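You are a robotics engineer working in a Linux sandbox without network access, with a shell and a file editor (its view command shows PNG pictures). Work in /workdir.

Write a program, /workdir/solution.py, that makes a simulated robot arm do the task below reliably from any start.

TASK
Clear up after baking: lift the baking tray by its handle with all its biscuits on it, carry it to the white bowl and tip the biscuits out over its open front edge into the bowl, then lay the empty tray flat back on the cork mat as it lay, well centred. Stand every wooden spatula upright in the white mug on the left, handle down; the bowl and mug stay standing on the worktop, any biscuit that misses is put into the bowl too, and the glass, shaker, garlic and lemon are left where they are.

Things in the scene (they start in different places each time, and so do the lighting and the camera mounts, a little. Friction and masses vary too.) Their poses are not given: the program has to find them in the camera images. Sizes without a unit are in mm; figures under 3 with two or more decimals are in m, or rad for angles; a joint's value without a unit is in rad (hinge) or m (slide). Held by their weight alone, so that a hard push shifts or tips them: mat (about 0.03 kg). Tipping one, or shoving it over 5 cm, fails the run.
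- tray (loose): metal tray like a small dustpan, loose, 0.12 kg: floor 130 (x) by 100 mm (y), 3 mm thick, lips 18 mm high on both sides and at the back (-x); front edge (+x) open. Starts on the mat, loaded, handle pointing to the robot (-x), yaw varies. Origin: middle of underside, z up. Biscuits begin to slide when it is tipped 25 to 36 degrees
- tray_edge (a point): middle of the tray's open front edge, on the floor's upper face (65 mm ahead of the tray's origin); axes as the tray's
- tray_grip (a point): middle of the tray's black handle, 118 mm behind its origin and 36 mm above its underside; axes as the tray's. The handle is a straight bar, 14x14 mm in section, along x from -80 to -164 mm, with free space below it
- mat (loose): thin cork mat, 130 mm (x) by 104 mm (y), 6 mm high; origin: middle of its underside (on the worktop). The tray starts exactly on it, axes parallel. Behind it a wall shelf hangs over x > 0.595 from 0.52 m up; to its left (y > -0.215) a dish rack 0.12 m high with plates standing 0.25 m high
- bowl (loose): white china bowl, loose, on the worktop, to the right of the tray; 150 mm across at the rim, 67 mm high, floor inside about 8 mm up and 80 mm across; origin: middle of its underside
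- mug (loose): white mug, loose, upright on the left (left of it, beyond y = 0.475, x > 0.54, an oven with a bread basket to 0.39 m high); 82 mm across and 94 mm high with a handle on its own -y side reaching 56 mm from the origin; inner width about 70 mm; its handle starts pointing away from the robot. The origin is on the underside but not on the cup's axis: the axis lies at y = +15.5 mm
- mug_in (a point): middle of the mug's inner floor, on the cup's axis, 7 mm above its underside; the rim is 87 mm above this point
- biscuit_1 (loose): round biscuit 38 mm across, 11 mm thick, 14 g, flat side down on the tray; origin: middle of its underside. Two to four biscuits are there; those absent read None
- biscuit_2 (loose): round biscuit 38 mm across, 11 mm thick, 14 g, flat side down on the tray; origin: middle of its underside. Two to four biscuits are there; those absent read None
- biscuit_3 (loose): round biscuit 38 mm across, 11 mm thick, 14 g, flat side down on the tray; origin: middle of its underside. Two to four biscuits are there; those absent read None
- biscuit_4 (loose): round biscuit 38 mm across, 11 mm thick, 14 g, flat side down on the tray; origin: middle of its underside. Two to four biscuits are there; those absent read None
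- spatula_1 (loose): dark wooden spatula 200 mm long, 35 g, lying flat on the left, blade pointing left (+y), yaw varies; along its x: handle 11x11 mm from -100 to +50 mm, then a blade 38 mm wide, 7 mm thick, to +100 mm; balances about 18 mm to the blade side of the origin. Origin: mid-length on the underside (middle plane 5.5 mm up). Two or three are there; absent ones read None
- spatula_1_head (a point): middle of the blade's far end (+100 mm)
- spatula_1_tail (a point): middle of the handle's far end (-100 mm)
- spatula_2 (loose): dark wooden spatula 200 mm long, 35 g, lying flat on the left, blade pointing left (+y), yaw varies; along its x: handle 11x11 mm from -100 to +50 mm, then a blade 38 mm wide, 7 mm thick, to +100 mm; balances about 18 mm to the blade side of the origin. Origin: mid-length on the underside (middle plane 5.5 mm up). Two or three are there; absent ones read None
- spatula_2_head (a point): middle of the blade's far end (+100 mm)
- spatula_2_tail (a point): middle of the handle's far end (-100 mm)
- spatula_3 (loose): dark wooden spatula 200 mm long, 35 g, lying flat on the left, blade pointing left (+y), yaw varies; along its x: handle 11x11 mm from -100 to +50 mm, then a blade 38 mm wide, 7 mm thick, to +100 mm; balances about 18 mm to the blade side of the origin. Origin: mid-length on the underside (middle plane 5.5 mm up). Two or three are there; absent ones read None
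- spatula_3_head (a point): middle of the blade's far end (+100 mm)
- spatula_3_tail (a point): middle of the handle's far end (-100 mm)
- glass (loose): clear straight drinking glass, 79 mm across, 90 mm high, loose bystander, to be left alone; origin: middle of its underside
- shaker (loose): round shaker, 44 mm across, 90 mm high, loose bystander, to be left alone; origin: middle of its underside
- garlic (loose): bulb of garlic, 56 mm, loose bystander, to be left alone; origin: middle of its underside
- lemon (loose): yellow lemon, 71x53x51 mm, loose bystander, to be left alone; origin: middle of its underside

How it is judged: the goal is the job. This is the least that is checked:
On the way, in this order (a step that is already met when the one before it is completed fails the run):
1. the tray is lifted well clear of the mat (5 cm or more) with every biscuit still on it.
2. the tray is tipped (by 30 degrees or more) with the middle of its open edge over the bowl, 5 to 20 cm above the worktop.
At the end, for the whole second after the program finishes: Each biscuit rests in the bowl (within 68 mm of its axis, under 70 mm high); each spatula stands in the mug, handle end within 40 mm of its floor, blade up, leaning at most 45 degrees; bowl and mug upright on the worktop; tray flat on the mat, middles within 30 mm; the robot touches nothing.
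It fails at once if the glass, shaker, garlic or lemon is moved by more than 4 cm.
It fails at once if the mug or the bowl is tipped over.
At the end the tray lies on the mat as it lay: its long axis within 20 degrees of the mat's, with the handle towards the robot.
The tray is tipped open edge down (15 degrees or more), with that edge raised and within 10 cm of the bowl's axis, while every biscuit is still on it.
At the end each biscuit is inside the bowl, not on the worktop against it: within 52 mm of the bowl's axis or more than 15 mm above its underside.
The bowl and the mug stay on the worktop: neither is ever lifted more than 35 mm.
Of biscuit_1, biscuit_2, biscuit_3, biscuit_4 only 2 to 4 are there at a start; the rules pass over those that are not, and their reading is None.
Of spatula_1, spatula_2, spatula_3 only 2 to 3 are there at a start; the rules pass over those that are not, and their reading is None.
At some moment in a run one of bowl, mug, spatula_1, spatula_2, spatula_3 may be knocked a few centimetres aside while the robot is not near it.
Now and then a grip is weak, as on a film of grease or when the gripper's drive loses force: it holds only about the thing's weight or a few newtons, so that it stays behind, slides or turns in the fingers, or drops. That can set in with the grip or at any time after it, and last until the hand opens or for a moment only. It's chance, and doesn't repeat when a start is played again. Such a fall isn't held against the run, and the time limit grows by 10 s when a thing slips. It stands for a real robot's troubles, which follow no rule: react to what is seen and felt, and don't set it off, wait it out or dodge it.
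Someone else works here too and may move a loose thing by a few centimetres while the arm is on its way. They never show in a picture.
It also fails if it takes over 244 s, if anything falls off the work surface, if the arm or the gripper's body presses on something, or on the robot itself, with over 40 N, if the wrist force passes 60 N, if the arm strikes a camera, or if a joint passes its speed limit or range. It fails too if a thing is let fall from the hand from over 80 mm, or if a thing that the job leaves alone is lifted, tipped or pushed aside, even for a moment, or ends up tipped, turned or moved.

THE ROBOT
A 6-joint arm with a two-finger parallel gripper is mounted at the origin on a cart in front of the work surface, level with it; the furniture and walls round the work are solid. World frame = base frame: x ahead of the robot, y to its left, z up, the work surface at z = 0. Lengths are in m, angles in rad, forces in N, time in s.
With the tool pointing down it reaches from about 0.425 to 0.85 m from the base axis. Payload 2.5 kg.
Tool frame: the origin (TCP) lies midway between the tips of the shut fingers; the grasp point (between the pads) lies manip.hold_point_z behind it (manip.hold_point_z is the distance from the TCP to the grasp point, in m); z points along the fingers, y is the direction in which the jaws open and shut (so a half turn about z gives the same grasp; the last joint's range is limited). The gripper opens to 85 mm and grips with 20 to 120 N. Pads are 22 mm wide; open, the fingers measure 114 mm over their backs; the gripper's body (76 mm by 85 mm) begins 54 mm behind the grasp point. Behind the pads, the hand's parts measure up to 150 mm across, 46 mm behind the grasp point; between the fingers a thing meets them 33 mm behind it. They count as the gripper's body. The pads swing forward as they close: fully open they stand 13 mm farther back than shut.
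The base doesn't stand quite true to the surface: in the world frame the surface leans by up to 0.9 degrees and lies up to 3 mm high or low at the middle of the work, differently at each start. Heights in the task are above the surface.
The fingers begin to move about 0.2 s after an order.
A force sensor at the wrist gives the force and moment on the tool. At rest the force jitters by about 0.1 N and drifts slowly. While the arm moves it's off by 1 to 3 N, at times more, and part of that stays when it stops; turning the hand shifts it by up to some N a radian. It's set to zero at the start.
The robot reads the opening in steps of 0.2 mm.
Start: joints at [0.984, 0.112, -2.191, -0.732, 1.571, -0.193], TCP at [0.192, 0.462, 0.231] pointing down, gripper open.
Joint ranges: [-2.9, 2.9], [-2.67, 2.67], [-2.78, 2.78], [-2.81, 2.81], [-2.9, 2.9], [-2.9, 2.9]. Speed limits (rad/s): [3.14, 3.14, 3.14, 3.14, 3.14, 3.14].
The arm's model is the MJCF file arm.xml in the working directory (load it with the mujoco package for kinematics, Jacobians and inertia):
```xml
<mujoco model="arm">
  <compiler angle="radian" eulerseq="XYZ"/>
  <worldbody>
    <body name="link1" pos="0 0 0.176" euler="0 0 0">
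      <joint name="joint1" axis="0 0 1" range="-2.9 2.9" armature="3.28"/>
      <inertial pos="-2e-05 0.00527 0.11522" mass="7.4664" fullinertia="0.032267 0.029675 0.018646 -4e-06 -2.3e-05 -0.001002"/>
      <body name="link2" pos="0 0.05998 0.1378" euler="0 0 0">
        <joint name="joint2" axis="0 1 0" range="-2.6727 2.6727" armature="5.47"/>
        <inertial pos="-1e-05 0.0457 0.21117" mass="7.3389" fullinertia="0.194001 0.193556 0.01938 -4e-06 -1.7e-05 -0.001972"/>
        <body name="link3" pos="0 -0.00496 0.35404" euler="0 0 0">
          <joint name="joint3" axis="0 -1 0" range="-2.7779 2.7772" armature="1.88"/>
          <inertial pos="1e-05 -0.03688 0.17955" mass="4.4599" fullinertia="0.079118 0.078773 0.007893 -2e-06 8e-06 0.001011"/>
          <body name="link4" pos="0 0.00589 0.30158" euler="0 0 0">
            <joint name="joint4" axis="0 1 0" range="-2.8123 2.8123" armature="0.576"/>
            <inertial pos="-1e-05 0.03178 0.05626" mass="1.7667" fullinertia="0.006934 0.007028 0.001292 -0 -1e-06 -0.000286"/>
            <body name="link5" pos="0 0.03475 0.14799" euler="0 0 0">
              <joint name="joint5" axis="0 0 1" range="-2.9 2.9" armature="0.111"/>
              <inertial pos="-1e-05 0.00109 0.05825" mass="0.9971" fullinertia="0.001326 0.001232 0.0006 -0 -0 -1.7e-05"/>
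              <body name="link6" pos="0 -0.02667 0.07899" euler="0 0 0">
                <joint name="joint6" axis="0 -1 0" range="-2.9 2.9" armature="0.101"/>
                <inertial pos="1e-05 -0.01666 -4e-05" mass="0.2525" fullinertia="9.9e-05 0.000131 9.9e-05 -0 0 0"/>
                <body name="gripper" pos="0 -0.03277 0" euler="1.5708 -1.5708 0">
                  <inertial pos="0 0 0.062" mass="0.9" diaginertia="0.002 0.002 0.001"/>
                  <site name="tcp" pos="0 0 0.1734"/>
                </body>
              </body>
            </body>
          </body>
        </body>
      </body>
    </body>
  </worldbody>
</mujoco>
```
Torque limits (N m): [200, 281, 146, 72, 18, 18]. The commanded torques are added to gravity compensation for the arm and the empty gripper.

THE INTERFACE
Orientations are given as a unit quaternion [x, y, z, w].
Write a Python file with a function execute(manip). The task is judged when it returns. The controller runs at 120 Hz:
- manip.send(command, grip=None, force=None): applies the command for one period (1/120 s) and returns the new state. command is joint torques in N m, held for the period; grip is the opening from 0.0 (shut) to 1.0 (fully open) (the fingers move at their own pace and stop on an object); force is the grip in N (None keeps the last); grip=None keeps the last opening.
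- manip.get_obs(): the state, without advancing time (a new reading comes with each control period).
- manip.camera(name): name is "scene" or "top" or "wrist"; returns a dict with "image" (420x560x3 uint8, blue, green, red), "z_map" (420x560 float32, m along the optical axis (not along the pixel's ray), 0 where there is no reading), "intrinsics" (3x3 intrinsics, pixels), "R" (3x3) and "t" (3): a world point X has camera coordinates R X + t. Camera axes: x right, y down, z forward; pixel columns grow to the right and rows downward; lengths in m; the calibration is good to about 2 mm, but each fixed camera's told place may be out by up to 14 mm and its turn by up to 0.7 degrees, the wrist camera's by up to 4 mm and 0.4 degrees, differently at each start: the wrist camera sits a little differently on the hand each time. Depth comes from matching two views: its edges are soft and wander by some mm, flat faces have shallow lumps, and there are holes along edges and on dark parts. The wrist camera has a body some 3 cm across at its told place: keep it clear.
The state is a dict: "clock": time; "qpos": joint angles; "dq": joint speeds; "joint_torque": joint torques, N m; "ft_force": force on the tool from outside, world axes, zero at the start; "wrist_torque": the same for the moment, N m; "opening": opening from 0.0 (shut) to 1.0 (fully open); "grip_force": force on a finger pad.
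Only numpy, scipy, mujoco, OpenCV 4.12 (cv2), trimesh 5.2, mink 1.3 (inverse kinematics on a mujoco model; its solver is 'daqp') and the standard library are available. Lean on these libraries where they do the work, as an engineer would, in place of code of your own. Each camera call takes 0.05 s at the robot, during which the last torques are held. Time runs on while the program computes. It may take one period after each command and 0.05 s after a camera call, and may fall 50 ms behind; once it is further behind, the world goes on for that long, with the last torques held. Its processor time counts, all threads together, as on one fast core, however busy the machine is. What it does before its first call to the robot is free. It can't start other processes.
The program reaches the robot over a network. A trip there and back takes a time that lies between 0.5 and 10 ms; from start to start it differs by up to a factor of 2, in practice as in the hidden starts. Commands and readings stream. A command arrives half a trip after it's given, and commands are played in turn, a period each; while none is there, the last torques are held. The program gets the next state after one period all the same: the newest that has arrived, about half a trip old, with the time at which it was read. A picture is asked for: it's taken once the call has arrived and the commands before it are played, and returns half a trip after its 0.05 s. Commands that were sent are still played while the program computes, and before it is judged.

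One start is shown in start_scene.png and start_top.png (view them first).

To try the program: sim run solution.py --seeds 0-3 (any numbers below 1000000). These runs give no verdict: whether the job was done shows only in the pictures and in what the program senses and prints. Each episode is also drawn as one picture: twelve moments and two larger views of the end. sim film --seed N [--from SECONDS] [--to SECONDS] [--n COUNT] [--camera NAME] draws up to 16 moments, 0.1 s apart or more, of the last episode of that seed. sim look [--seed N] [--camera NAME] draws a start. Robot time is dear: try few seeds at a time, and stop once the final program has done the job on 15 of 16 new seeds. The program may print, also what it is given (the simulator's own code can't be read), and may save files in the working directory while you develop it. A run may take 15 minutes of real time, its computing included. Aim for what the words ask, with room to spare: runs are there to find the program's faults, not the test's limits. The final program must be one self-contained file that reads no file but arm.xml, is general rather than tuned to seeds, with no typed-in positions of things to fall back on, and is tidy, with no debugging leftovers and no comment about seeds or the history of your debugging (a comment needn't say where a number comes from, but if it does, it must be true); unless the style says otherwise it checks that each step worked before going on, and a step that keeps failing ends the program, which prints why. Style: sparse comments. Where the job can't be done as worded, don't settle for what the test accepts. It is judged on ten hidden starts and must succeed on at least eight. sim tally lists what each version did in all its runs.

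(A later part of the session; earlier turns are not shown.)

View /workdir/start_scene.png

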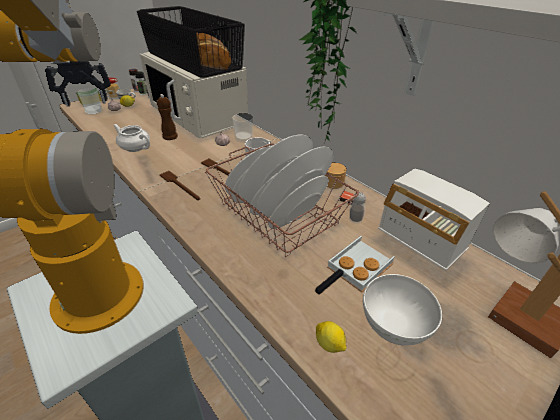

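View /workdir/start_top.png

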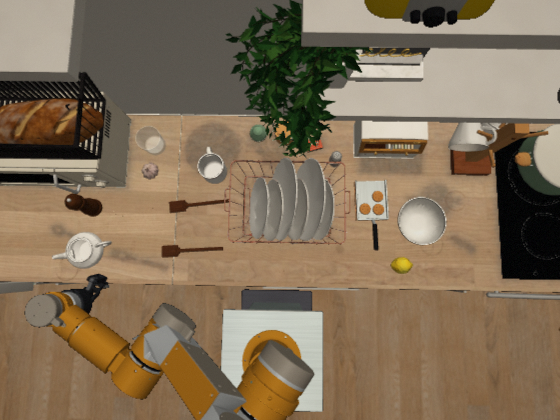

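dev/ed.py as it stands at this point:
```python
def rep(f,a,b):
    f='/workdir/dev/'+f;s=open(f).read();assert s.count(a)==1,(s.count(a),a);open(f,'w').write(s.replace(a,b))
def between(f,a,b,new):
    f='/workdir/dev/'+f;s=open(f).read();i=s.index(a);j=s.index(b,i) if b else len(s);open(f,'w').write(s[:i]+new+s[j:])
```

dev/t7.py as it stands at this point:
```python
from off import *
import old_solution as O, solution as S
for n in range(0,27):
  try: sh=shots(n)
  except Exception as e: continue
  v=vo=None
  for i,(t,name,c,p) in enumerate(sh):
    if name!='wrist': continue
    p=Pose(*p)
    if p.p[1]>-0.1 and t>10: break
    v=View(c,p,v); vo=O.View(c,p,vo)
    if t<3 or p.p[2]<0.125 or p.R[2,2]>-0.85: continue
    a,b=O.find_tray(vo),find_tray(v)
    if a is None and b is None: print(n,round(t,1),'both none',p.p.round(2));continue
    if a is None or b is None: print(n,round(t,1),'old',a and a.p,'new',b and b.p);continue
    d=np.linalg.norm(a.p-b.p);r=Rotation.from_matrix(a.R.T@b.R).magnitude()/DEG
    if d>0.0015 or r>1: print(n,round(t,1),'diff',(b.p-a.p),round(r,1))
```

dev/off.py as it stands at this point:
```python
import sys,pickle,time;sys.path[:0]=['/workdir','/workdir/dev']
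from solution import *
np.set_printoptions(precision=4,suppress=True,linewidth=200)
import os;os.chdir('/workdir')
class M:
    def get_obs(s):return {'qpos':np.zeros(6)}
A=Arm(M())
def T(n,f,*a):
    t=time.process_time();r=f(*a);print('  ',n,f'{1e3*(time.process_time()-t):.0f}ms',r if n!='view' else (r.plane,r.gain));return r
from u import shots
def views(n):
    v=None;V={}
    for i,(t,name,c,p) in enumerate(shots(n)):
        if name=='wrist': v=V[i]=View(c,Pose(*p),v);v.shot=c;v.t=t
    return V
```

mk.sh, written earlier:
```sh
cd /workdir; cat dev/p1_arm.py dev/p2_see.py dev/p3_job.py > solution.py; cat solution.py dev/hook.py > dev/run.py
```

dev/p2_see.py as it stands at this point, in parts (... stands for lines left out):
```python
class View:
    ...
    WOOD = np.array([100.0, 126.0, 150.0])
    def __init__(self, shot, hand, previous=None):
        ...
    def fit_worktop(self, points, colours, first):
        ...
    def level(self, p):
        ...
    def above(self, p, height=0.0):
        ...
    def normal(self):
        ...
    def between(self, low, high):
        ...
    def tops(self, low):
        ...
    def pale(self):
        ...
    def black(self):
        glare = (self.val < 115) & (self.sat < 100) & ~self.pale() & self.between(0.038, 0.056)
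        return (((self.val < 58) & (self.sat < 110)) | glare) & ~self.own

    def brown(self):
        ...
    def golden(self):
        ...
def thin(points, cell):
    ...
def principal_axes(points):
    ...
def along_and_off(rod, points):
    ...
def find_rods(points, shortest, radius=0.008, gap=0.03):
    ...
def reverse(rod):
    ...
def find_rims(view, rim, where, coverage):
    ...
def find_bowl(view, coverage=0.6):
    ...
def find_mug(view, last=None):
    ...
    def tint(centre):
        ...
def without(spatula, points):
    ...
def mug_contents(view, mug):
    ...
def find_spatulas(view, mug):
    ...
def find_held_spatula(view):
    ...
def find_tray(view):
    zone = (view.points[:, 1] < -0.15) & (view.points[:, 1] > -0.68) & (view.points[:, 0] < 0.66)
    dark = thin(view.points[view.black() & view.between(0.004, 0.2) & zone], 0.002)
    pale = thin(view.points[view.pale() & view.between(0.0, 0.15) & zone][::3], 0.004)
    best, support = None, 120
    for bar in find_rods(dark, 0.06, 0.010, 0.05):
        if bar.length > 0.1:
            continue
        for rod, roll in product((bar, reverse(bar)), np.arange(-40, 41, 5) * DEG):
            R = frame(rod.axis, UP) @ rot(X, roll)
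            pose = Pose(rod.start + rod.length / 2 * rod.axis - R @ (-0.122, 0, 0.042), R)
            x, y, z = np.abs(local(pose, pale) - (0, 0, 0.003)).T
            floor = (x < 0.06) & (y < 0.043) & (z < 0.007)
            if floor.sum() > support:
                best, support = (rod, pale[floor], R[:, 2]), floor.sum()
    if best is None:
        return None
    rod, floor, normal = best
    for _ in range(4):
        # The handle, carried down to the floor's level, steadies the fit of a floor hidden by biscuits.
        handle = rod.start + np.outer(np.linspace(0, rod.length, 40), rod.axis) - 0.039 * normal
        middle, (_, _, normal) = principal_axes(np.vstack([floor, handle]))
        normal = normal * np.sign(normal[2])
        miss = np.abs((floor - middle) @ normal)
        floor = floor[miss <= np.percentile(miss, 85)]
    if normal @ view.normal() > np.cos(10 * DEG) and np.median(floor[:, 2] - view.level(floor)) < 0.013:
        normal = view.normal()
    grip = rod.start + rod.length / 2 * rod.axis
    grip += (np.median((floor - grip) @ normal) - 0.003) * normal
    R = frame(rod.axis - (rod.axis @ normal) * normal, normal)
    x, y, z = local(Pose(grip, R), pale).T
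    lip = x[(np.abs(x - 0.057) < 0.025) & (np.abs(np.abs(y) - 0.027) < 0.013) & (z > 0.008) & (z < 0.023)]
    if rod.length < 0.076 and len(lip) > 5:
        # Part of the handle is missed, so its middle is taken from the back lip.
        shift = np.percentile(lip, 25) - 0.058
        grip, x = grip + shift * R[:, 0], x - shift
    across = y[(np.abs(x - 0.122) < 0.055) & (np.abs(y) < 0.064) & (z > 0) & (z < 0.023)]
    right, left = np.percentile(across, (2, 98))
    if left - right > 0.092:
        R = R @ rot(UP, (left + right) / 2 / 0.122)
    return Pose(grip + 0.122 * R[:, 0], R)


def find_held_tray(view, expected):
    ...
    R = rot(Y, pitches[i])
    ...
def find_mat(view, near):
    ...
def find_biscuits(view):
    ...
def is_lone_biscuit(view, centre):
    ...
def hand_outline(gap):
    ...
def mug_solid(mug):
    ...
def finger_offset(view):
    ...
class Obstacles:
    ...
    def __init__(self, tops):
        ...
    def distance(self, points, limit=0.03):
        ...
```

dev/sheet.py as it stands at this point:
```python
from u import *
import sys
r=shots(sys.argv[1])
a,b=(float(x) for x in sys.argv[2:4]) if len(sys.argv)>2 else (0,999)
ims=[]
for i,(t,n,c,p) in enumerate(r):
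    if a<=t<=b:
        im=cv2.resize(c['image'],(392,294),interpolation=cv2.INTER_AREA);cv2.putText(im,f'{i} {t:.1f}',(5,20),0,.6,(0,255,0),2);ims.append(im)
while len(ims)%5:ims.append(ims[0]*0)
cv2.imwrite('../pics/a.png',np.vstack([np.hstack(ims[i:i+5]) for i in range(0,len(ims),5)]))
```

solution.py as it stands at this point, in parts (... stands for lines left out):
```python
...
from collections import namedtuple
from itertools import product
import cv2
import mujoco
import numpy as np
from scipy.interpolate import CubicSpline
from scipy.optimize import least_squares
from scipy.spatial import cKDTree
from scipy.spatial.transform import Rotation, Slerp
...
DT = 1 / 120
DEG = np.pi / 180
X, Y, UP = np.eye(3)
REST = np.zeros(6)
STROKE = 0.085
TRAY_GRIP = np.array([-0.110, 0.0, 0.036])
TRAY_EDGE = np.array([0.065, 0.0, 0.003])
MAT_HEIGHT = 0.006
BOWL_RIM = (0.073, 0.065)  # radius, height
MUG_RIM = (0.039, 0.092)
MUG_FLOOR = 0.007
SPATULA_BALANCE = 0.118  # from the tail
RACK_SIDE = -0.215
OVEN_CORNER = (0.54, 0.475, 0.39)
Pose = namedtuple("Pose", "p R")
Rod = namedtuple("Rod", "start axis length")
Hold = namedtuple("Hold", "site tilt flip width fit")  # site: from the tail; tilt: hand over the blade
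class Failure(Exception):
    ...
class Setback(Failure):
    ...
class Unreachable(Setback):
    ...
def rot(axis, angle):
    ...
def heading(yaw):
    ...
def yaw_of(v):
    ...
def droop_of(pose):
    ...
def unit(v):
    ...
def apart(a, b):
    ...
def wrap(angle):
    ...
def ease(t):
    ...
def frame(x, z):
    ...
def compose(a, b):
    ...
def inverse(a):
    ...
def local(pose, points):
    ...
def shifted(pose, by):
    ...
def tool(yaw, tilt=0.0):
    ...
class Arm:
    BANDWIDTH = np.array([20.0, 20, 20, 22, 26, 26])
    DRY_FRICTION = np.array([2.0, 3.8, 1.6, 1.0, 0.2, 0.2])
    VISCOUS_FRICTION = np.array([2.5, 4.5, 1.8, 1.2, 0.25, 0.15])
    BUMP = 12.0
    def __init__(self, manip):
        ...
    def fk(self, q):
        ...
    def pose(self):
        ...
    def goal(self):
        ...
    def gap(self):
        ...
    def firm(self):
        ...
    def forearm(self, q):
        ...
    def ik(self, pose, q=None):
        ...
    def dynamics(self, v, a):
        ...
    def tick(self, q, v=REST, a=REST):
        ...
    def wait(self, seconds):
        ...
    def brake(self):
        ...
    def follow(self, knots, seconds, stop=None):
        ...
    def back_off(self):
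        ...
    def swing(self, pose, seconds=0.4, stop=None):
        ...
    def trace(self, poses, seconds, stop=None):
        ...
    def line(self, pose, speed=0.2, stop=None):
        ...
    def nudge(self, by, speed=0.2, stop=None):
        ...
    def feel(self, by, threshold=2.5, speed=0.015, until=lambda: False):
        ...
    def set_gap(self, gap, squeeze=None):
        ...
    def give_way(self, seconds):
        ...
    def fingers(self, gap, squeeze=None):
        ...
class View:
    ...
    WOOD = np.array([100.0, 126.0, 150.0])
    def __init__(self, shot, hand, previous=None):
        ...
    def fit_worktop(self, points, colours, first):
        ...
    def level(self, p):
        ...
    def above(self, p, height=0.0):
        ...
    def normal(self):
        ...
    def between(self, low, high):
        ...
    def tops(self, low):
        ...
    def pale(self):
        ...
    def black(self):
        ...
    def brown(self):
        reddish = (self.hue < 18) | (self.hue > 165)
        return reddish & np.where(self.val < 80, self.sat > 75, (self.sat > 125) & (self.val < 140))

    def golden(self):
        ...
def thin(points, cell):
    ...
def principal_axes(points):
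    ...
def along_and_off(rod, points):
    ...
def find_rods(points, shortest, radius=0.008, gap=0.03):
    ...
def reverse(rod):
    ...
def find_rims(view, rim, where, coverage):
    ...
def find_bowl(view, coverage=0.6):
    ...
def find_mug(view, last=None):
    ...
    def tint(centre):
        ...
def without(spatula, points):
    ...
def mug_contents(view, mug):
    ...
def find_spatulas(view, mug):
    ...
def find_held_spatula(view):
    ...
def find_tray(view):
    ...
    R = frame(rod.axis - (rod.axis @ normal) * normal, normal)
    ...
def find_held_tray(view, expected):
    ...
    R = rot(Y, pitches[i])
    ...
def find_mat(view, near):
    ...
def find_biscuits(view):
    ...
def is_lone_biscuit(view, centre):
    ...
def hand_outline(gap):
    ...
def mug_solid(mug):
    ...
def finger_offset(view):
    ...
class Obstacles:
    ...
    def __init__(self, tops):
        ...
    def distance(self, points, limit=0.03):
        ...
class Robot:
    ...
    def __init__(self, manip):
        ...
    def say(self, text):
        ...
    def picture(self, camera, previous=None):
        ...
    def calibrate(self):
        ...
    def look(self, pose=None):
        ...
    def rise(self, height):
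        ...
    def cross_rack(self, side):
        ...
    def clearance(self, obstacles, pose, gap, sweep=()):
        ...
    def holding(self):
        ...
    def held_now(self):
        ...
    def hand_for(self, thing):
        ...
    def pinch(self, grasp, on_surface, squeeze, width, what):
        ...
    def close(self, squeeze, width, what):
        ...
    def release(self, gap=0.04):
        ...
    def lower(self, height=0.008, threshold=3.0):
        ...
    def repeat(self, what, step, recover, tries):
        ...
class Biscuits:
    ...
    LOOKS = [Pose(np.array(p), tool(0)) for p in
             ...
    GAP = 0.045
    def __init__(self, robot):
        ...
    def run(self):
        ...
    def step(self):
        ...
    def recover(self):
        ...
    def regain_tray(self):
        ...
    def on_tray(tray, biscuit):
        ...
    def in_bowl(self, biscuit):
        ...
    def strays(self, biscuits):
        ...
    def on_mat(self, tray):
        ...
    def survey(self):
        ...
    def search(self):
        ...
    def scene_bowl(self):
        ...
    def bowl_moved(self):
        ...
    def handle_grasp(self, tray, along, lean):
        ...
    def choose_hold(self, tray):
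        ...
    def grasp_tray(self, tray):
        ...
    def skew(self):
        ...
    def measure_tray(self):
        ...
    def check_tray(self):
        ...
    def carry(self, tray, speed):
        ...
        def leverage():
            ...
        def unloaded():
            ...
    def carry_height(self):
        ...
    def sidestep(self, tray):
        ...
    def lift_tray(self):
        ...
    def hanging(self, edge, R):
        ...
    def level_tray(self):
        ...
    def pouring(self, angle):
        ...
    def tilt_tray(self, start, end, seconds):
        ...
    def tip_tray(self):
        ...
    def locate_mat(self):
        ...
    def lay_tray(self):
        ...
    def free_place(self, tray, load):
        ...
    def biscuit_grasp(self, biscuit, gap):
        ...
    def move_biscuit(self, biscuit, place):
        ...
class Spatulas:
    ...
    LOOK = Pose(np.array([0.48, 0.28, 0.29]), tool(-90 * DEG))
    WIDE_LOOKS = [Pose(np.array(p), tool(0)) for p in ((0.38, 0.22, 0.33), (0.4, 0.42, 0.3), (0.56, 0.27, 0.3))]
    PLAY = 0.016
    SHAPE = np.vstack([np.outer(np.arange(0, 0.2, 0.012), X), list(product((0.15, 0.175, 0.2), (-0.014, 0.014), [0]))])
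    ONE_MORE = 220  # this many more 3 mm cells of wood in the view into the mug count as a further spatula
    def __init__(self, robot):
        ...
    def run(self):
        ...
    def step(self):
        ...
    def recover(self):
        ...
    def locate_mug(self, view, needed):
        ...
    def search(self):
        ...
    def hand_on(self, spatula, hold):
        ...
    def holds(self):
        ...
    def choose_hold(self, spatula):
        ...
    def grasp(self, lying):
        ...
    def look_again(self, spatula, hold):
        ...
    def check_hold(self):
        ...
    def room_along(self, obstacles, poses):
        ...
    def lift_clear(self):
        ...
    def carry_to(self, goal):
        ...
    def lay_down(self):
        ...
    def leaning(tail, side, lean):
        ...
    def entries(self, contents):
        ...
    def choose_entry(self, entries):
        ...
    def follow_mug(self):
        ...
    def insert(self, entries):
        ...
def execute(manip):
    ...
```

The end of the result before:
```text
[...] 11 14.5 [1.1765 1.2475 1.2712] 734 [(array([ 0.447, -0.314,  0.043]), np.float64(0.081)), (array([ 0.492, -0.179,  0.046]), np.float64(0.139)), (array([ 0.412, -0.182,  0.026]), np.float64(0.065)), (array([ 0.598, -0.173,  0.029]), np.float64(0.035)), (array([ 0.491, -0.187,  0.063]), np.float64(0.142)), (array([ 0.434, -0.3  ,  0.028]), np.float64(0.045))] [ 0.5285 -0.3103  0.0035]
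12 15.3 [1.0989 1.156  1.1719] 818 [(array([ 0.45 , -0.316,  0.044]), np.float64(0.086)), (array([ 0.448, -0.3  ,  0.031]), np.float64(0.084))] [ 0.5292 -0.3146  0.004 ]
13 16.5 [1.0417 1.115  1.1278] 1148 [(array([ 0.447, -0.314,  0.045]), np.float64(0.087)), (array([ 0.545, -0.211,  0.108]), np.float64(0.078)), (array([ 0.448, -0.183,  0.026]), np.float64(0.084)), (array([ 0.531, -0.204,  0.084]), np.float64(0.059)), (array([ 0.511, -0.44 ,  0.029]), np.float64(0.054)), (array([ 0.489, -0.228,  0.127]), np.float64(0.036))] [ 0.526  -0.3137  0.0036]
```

```bash
cd /workdir/dev && python - <<'E'
from ed import *
f='p2_see.py'
rep(f,"~self.pale() & (self.height > 0.025)","~self.pale() & self.between(0.038, 0.056)")
rep(f,"find_rods(dark, 0.05, 0.010, 0.05)","find_rods(dark, 0.06, 0.010, 0.05)")
E
cd /workdir; sh dev/mk.sh; cd dev; python t7.py
```

```text
0 25.5 both none [ 0.47 -0.44  0.28]
1 3.9 diff [-0.0016  0.0002 -0.    ] 0.1
3 22.4 diff [-0.0005 -0.0001  0.0008] 2.0
4 31.6 both none [ 0.47 -0.44  0.28]
5 3.9 diff [-0.002  -0.0001 -0.    ] 0.1
7 3.9 diff [-0.002  -0.0001 -0.    ] 0.1
7 37.1 diff [-0.0017  0.0003 -0.0001] 0.1
9 15.5 diff [0.0042 0.0047 0.0001] 2.7
9 16.4 both none [ 0.47 -0.43  0.23]
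9 60.9 diff [ 0.0006 -0.0015  0.0006] 0.5
9 61.8 both none [ 0.47 -0.44  0.23]
9 74.3 diff [ 0.0014 -0.0017  0.0004] 0.4
9 99.0 old None new [ 0.5225 -0.3105  0.0066]
11 14.1 both none [ 0.37 -0.3   0.17]
11 14.8 both none [ 0.37 -0.3   0.18]
11 52.7 diff [-0.005   0.0004  0.    ] 0.1
12 35.2 both none [ 0.47 -0.49  0.23]
12 48.8 both none [ 0.47 -0.44  0.28]
12 49.6 old None new [ 0.4789 -0.2935  0.0111]
12 63.5 both none [ 0.47 -0.44  0.28]
14 3.4 both none [0.58 0.31 0.24]
15 3.5 both none [0.62 0.31 0.24]
16 3.4 both none [0.58 0.29 0.25]
17 3.4 both none [0.59 0.31 0.24]
19 4.0 diff [-0.0025  0.      0.    ] 0.3
19 25.7 diff [-0.0035 -0.0001  0.0001] 0.3
21 26.8 both none [ 0.47 -0.44  0.28]
22 4.2 diff [-0.0016 -0.0001  0.    ] 0.2
22 26.1 diff [-0.0016  0.     -0.    ] 0.3
22 27.0 both none [ 0.47 -0.44  0.28]
23 33.7 both none [ 0.47 -0.44  0.28]
24 26.5 both none [ 0.47 -0.44  0.28]
24 28.5 diff [0.0025 0.0043 0.0054] 11.7
25 26.5 old None new [ 0.5213 -0.3101  0.0044]
26 4.2 old None new [ 0.5283 -0.3116  0.0033]
26 5.1 old None new [ 0.5292 -0.3102  0.0034]
26 8.9 old None new [ 0.5287 -0.3117  0.0032]
26 9.9 old None new [ 0.5317 -0.3104  0.0034]
26 13.5 old None new [ 0.5291 -0.3118  0.0033]
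26 14.5 old None new [ 0.5297 -0.3104  0.0035]
26 36.4 old None new [ 0.5311 -0.3102  0.0033]
26 37.4 old None new [ 0.5324 -0.3092  0.0034]
```

```bash
cd /workdir/dev && cat > t8.py <<'E'
from off import *
import old_solution as O
rows=[]
for n,tt in ((24,28.5),(12,49.6),(11,52.7),(3,22.4)):
    V=views(n);v=min(V.values(),key=lambda v:abs(v.t-tt))
    zone = (v.points[:, 1] < -0.15) & (v.points[:, 1] > -0.68) & (v.points[:, 0] < 0.66)
    dark = thin(v.points[v.black() & v.between(0.004, 0.2) & zone], 0.002)
    t=find_tray(v)
    print(n,v.hand.p,[(r.start.round(3),r.axis.round(2),round(r.length,3)) for r in find_rods(dark,0.05,0.010,0.05)],t.p,t.R[:,2])
    ok=v.shot['z_map']>0
    m=np.full(ok.shape+(3,),128,'u1');m[ok]=np.c_[v.pale(),v.black(),v.own]*255
    im=v.shot['image'].copy();c=v.shot
    for pts in ([(-.065,-.05,.003),(.065,-.05,.003),(.065,.05,.003),(-.065,.05,.003)],[(-.08,0,.043),(-.164,0,.043)]):
        P=(t.p+np.array(pts)@t.R.T)@c['R'].T+c['t'];u=(P@c['intrinsics'].T);u=(u[:,:2]/u[:,2:]).astype('i4')
        cv2.polylines(im,[u],True,(0,0,255))
    rows.append(np.hstack([im,m]))
cv2.imwrite('pics/a.png',np.vstack(rows))
E
python t8.py
```

View /workdir/pics/a.png

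```text
24 [ 0.3299 -0.3405  0.3198] [(array([ 0.427, -0.289,  0.042]), array([-0.99,  0.1 ,  0.02]), np.float64(0.083))] [ 0.5072 -0.2964  0.0027] [ 0.0036 -0.0144  0.9999]
12 [ 0.4702 -0.5006  0.2307] [(array([ 0.398, -0.29 ,  0.051]), array([-0.99,  0.11, -0.02]), np.float64(0.06)), (array([ 0.392, -0.275,  0.043]), array([-0.97,  0.18, -0.18]), np.float64(0.065))] [ 0.4789 -0.2935  0.0111] [-0.0087  0.0038  1.    ]
11 [ 0.4699 -0.4399  0.2802] [(array([ 0.441, -0.298,  0.042]), array([-1.  ,  0.09,  0.  ]), np.float64(0.07)), (array([ 0.569, -0.176,  0.04 ]), array([-1.  ,  0.01,  0.02]), np.float64(0.21))] [ 0.5224 -0.3024 -0.0007] [ 0.0103 -0.0091  0.9999]
3 [ 0.41   -0.3598  0.2601] [(array([ 0.355, -0.24 ,  0.048]), array([-0.29,  0.9 , -0.33]), np.float64(0.079)), (array([ 0.565, -0.19 ,  0.049]), array([-0.98, -0.05,  0.17]), np.float64(0.054))] [ 0.3761 -0.3295  0.0409] [-0.0987  0.3524  0.9306]
```

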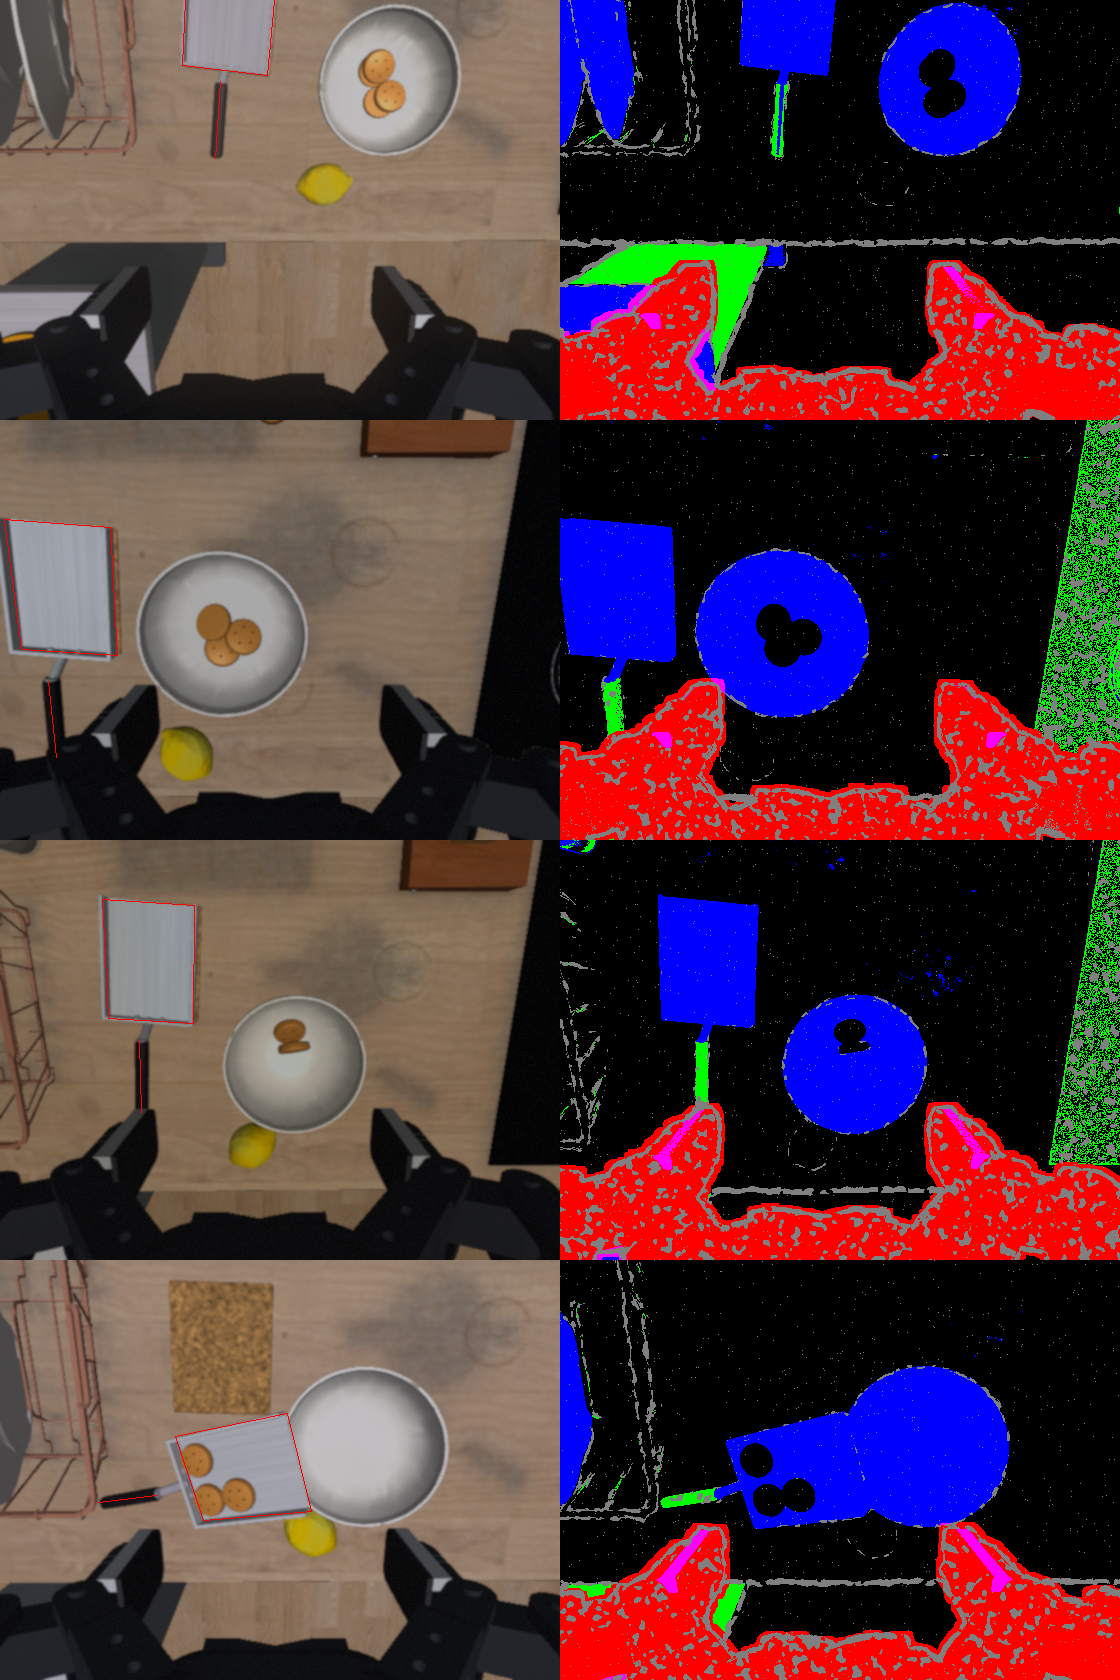

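```bash
cd /workdir/dev && cat > t9.py <<'E'
from off import *
for n in range(0,26):
  try: sh=shots(n)
  except Exception: continue
  v=None;mug=None;out=[]
  for i,(t,name,c,p) in enumerate(sh):
    if name!='wrist': continue
    p=Pose(*p)
    if np.linalg.norm(p.p-Spatulas.LOOK.p)>0.03: continue
    v=View(c,p,v); m=find_mug(v); mug=m if m is not None else mug
    if mug is None: continue
    for s in find_spatulas(v,mug):
        al,off=along_and_off(s,v.points); top=(off<0.003)&(al>0.005)&(al<0.19)
        b=v.brown()
        fr=[b[top&(al>a)&(al<a+.02)].mean() for a in np.arange(0.005,0.175,.02) if (top&(al>a)&(al<a+.02)).sum()>5]
        out.append((min(fr),np.percentile(v.sat[top],5),np.percentile(v.val[top],95)))
  if out: print(n,len(out),np.min(out,0).round(2),np.max(out,0).round(2))
E
python t9.py
```

```text
0 3 [  0.99 165.65  80.  ] [  1. 167.  80.]
1 16 [  0.92 144.    86.  ] [  1. 147.  87.]
2 4 [  0.93 124.    80.  ] [  0.98 128.    81.  ]
4 5 [  0.94 161.    76.  ] [  1. 163.  78.]
5 6 [  0.97 169.    84.  ] [  1. 171.  87.]
14 4 [  0.98 133.    91.  ] [  1. 135.  93.]
15 10 [  0.94 126.    85.  ] [  1. 135.  87.]
16 9 [  0.92 145.    92.  ] [  1. 154.  93.]
17 18 [  0.95 132.    83.  ] [  1. 151.  86.]
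18 3 [  0.97 164.    76.  ] [  1. 165.  77.]
19 3 [  0.99 146.    79.  ] [  1. 169.  86.]
20 8 [  0.96 163.    83.  ] [  1. 166.  85.]
21 19 [  0.44 102.    83.  ] [  1.  150.  107.6]
22 3 [  0.96 139.    82.  ] [  1. 143.  83.]
23 3 [  1. 163.  87.] [  1. 164.  88.]
24 8 [  0.91 142.    83.  ] [  1.   150.    85.65]
25 12 [  0.98 163.    83.  ] [  1. 166.  86.]
```

```bash
cd /workdir/dev && cat > t10.py <<'E'
from off import *
V=views(21);mug=None
for i,v in V.items():
    if np.linalg.norm(v.hand.p-Spatulas.LOOK.p)>0.03: continue
    m=find_mug(v); mug=m if m is not None else mug
    for s in find_spatulas(v,mug):
        al,off=along_and_off(s,v.points); top=(off<0.003)&(al>0.005)&(al<0.19)
        b=v.brown()
        print(round(v.t,1),s.start.round(3),np.round([b[top&(al>a)&(al<a+.02)].mean() for a in np.arange(0.005,0.175,.02)],2),np.percentile(v.sat[top],5))
E
python t10.py
```

```text
33.0 [0.338 0.147 0.01 ] [0.97 1.   1.   1.   1.   1.   1.   1.   1.  ] 150.0
33.0 [0.464 0.13  0.011] [1. 1. 1. 1. 1. 1. 1. 1. 1.] 148.0
33.0 [0.476 0.142 0.011] [0.98 1.   1.   1.   1.   1.   1.   1.   1.  ] 144.0
44.2 [0.344 0.145 0.01 ] [0.97 1.   1.   1.   1.   1.   1.   1.   1.  ] 149.0
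44.2 [0.463 0.131 0.011] [1. 1. 1. 1. 1. 1. 1. 1. 1.] 147.0
44.2 [0.476 0.143 0.011] [0.99 1.   1.   1.   1.   1.   1.   1.   1.  ] 144.0
66.2 [0.469 0.141 0.011] [0.44 0.77 0.78 0.94 1.   1.   1.   1.   1.  ] 102.0
66.2 [0.463 0.131 0.011] [1. 1. 1. 1. 1. 1. 1. 1. 1.] 147.0
75.6 [0.467 0.13  0.011] [1. 1. 1. 1. 1. 1. 1. 1. 1.] 147.0
75.6 [0.476 0.142 0.01 ] [0.96 1.   1.   1.   1.   1.   1.   1.   1.  ] 143.0
84.7 [0.475 0.142 0.011] [0.81 0.99 1.   1.   1.   1.   1.   1.   1.  ] 139.0
84.7 [0.466 0.131 0.011] [1. 1. 1. 1. 1. 1. 1. 1. 1.] 147.0
106.1 [0.48  0.141 0.011] [0.97 1.   1.   1.   1.   1.   1.   1.   1.  ] 141.0
112.0 [0.48  0.142 0.011] [0.99 1.   1.   1.   1.   1.   1.   1.   1.  ] 141.0
118.0 [0.48  0.142 0.011] [0.99 1.   1.   1.   1.   1.   1.   1.   1.  ] 140.0
124.0 [0.48  0.142 0.01 ] [0.98 1.   1.   1.   1.   1.   1.   1.   1.  ] 140.0
130.2 [0.48  0.141 0.01 ] [1. 1. 1. 1. 1. 1. 1. 1. 1.] 141.0
136.4 [0.48  0.141 0.011] [0.98 1.   1.   1.   1.   1.   1.   1.   1.  ] 141.0
142.6 [0.48  0.142 0.01 ] [0.98 1.   1.   1.   1.   1.   1.   1.   1.  ] 140.0
```

```bash
cd /workdir/dev && cp ../solution.py old_solution.py && python - <<'E'
from ed import *
rep('p2_see.py',"return reddish & np.where(self.val < 80, self.sat > 75, (self.sat > 125) & (self.val < 140))","return reddish & (self.sat > np.clip(2 * self.val.astype(int) - 80, 75, 125)) & (self.val < 140)")
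E
cd ..; sh dev/mk.sh; cd dev; cat > t11.py <<'E'
from off import *
import old_solution as O
for n in range(0,26):
  sh=shots(n)
  v=vo=mug=None;st=[];D=[];H=[];C=[]
  for i,(t,name,c,p) in enumerate(sh):
    if name!='wrist': continue
    p=Pose(*p)
    if p.p[1]<0.05 or t<1: continue
    v=View(c,p,v);vo=O.View(c,p,vo); m=find_mug(v,mug); mug=m if m is not None else mug
    a,b=O.find_held_spatula(vo),find_held_spatula(v)
    if (a is None)!=(b is None): print(' ',n,round(t,1),'held',a,b)
    elif a: H.append((np.linalg.norm(a.start-b.start),np.arccos(min(1,a.axis@b.axis))/DEG))
    if mug is None: continue
    if np.linalg.norm(p.p-mug-0.045*Y-0.245*UP)<0.02: C.append((len(thin(O.mug_contents(vo,mug),.003)),len(thin(mug_contents(v,mug),.003))))
    if b is not None: continue
    A_,B=O.find_spatulas(vo,mug),find_spatulas(v,mug)
    if len(A_)!=len(B): print(' ',n,round(t,1),p.p.round(2),'count',[s.start.round(3) for s in A_],[s.start.round(3) for s in B])
    else:
      for s in B: D.append(min(np.linalg.norm(s.start-r.start) for r in A_))
    for s in B:
        al,off=along_and_off(s,v.points); top=(off<0.003)&(al>0.005)&(al<0.19)
        if top.sum()>20: st.append((np.median(v.sat[top]),np.median(v.val[top])))
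  if st: print(n,'sat/val',np.min(st,0),np.max(st,0),'D',round(max(D),4),'H',H and np.max(H,0),C)
E
python t11.py
```

```text
0 sat/val [172.  70.] [177.  76.] D 0.0021 H [0.0012 0.4558] [(0, 0), (921, 933), (1476, 1489)]
1 sat/val [148.  80.] [156.  85.] D 0.003 H [0.0028 0.2489] [(5, 5), (4, 4), (1074, 1104), (1111, 1139), (1049, 1065), (1096, 1126), (1103, 1123), (1063, 1089), (1135, 1157), (1107, 1136)]
2 sat/val [131.  75.] [140.  80.] D 0.0017 H [0.0024 0.585 ] [(2, 30), (1068, 1112), (1060, 1104), (1580, 1648)]
  4 38.8 [0.61 0.23 0.24] count [array([0.337, 0.153, 0.007]), array([0.497, 0.152, 0.008])] [array([0.337, 0.152, 0.007]), array([0.497, 0.151, 0.007]), array([0.559, 0.1  , 0.019])]
  4 48.7 [0.6  0.2  0.24] count [] [array([0.655, 0.124, 0.098]), array([0.644, 0.116, 0.09 ])]
  4 59.3 [0.61 0.23 0.24] count [array([0.342, 0.127, 0.006]), array([0.513, 0.334, 0.009])] [array([0.342, 0.127, 0.006]), array([0.512, 0.335, 0.009]), array([0.559, 0.1  , 0.017])]
4 sat/val [111.5  71. ] [172. 114.] D 0.0017 H [0.0007 0.5179] [(66, 92), (73, 91), (1075, 1126), (1741, 1791)]
5 sat/val [116.  76.] [178.  88.] D 0.004 H [0.0015 0.3731] [(7, 47), (1038, 1090), (1595, 1639), (2238, 2281)]
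14 sat/val [119.  75.] [146.  87.] D 0.0058 H [0.0053 0.2658] [(0, 0), (1104, 1117), (1081, 1108), (1909, 1949)]
  15 40.8 [0.35 0.34 0.11] count [array([0.329, 0.158, 0.006]), array([0.537, 0.424, 0.005])] [array([0.328, 0.158, 0.006]), array([0.536, 0.425, 0.005]), array([0.374, 0.1  , 0.013])]
15 sat/val [106.  65.] [175.  84.] D 0.0037 H [0.0041 0.6033] [(0, 0), (7, 8), (1047, 1055), (2076, 2082), (1935, 1941), (2847, 2863)]
  16 14.6 [0.58 0.29 0.25] count [array([0.333, 0.137, 0.017]), array([0.472, 0.147, 0.016])] [array([0.333, 0.137, 0.017]), array([0.472, 0.147, 0.015]), array([0.481, 0.418, 0.015])]
  16 16.4 [0.34 0.32 0.12] count [array([0.33 , 0.139, 0.017]), array([0.478, 0.123, 0.012])] [array([0.329, 0.139, 0.017]), array([0.478, 0.123, 0.012]), array([0.367, 0.103, 0.024])]
  16 35.9 [0.58 0.29 0.25] count [array([0.472, 0.147, 0.016])] [array([0.472, 0.147, 0.016]), array([0.407, 0.177, 0.014])]
16 sat/val [113.  85.] [166.  92.] D 0.0019 H [0.0018 0.3811] [(10, 10), (0, 0), (1088, 1109), (1074, 1110), (1662, 1706), (2257, 2297)]
  17 40.5 [0.35 0.33 0.12] count [array([0.482, 0.142, 0.01 ]), array([0.336, 0.147, 0.01 ])] [array([0.481, 0.14 , 0.01 ]), array([0.336, 0.146, 0.01 ]), array([0.379, 0.1  , 0.016])]
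  17 52.8 [0.38 0.34 0.12] count [array([0.498, 0.204, 0.022]), array([0.48 , 0.147, 0.011])] [array([0.48 , 0.146, 0.011]), array([0.497, 0.205, 0.023]), array([0.351, 0.162, 0.165])]
  17 70.5 [0.48 0.28 0.29] count [array([0.484, 0.141, 0.011])] [array([0.484, 0.141, 0.011]), array([0.75 , 0.188, 0.033])]
17 sat/val [111.  73.] [176.  91.] D 0.0033 H [0.0029 0.8731] [(3, 3), (634, 707), (1073, 1093), (1146, 1166), (1549, 1574), (2, 10), (2, 11), (1, 7), (5, 14), (5, 14), (8, 17), (2, 8)]
18 sat/val [170.  71.] [175.  73.] D 0.0011 H [0.0012 0.4753] [(4, 4), (992, 1006), (1611, 1624)]
19 sat/val [161.  70.] [178.  80.] D 0.0049 H [0.0011 0.419 ] [(39, 87), (1046, 1100), (1656, 1736)]
  20 52.8 [0.59 0.33 0.25] count [array([0.479, 0.187, 0.014]), array([0.32 , 0.182, 0.012])] [array([0.479, 0.187, 0.014])]
20 sat/val [121.  79.] [177.  94.] D 0.0016 H [0.0028 0.4977] [(11, 11), (1101, 1115), (1774, 1787), (1760, 1786), (1819, 1834), (2454, 2481)]
  21 36.3 [0.35 0.33 0.12] count [array([0.472, 0.141, 0.01 ]), array([0.337, 0.145, 0.011]), array([0.461, 0.131, 0.01 ])] [array([0.473, 0.141, 0.01 ]), array([0.336, 0.146, 0.01 ]), array([0.461, 0.131, 0.01 ]), array([0.378, 0.099, 0.015])]
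  21 47.4 [0.35 0.33 0.12] count [array([0.471, 0.142, 0.01 ]), array([0.342, 0.145, 0.009]), array([0.462, 0.13 , 0.01 ])] [array([0.472, 0.14 , 0.01 ]), array([0.342, 0.145, 0.009]), array([0.462, 0.13 , 0.01 ]), array([0.379, 0.099, 0.015])]
  21 69.3 [0.47 0.32 0.12] count [array([0.463, 0.13 , 0.01 ]), array([0.475, 0.136, 0.011])] [array([0.465, 0.128, 0.009]), array([0.5  , 0.35 , 0.013]), array([0.57 , 0.103, 0.019])]
  21 78.7 [0.47 0.31 0.12] count [array([0.467, 0.13 , 0.01 ]), array([0.505, 0.35 , 0.013])] [array([0.467, 0.13 , 0.01 ]), array([0.476, 0.137, 0.01 ]), array([0.567, 0.101, 0.018])]
  21 87.8 [0.47 0.32 0.12] count [array([0.467, 0.13 , 0.01 ]), array([0.507, 0.351, 0.013])] [array([0.467, 0.129, 0.01 ]), array([0.506, 0.35 , 0.012]), array([0.415, 0.101, 0.015])]
  21 127.2 [0.52 0.29 0.12] count [array([0.48 , 0.139, 0.01 ])] [array([0.48, 0.14, 0.01]), array([0.568, 0.1  , 0.016])]
  21 133.4 [0.52 0.29 0.12] count [array([0.48 , 0.141, 0.011]), array([0.627, 0.068, 0.04 ])] [array([0.48 , 0.14 , 0.011])]
21 sat/val [108.  76.] [176.   93.5] D 0.0065 H [0.0025 0.8875] [(5, 5), (4, 4), (1059, 1080), (1003, 1018), (987, 993), (1621, 1640), (1641, 1664), (1602, 1622), (1592, 1611), (1586, 1598), (1576, 1593), (1604, 1623)]
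22 sat/val [147.  71.] [168.  82.] D 0.001 H [0.0017 0.262 ] [(8, 24), (1038, 1074), (1604, 1653)]
23 sat/val [166.  77.] [171.  85.] D 0.0016 H [0.0003 0.083 ] [(6, 6), (1052, 1061), (1580, 1594)]
  24 36.4 [0.34 0.33 0.12] count [array([0.467, 0.143, 0.01 ]), array([0.332, 0.146, 0.011]), array([0.457, 0.131, 0.011])] [array([0.468, 0.142, 0.01 ]), array([0.457, 0.131, 0.01 ]), array([0.332, 0.145, 0.011]), array([0.349, 0.099, 0.017])]
  24 59.0 [0.46 0.33 0.12] count [array([0.458, 0.13 , 0.01 ]), array([0.51 , 0.345, 0.014])] [array([0.459, 0.13 , 0.01 ]), array([0.509, 0.344, 0.014]), array([0.411, 0.101, 0.016])]
24 sat/val [109.  76.] [176.  95.] D 0.0031 H [0.001  0.3143] [(4, 4), (1038, 1063), (1674, 1696), (1588, 1605), (1587, 1607), (2389, 2418)]
  25 35.9 [0.42 0.34 0.12] count [array([0.406, 0.162, 0.015]), array([0.34 , 0.173, 0.016])] [array([0.405, 0.162, 0.015]), array([0.34 , 0.172, 0.016]), array([0.408, 0.098, 0.019])]
  25 66.1 [0.59 0.33 0.25] count [array([0.477, 0.189, 0.014]), array([0.316, 0.182, 0.012])] [array([0.477, 0.188, 0.014])]
  25 68.4 [0.28 0.36 0.12] count [array([0.314, 0.179, 0.015]), array([0.475, 0.17 , 0.015])] [array([0.314, 0.179, 0.014])]
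  25 77.4 [0.59 0.33 0.25] count [array([0.477, 0.188, 0.015])] [array([0.477, 0.187, 0.014]), array([0.307, 0.229, 0.012])]
25 sat/val [120.   72.5] [183.  94.] D 0.0032 H [0.0017 0.3569] [(6, 6), (1047, 1064), (1105, 1121), (1092, 1108), (1836, 1858), (1793, 1813), (1788, 1813), (2409, 2442)]
numpy/_core/fromnumeric.py:3860: RuntimeWarning: Mean of empty slice.
  return _methods._mean(a, axis=axis, dtype=dtype,
numpy/_core/_methods.py:144: RuntimeWarning: invalid value encountered in scalar divide
  ret = ret.dtype.type(ret / rcount)
```

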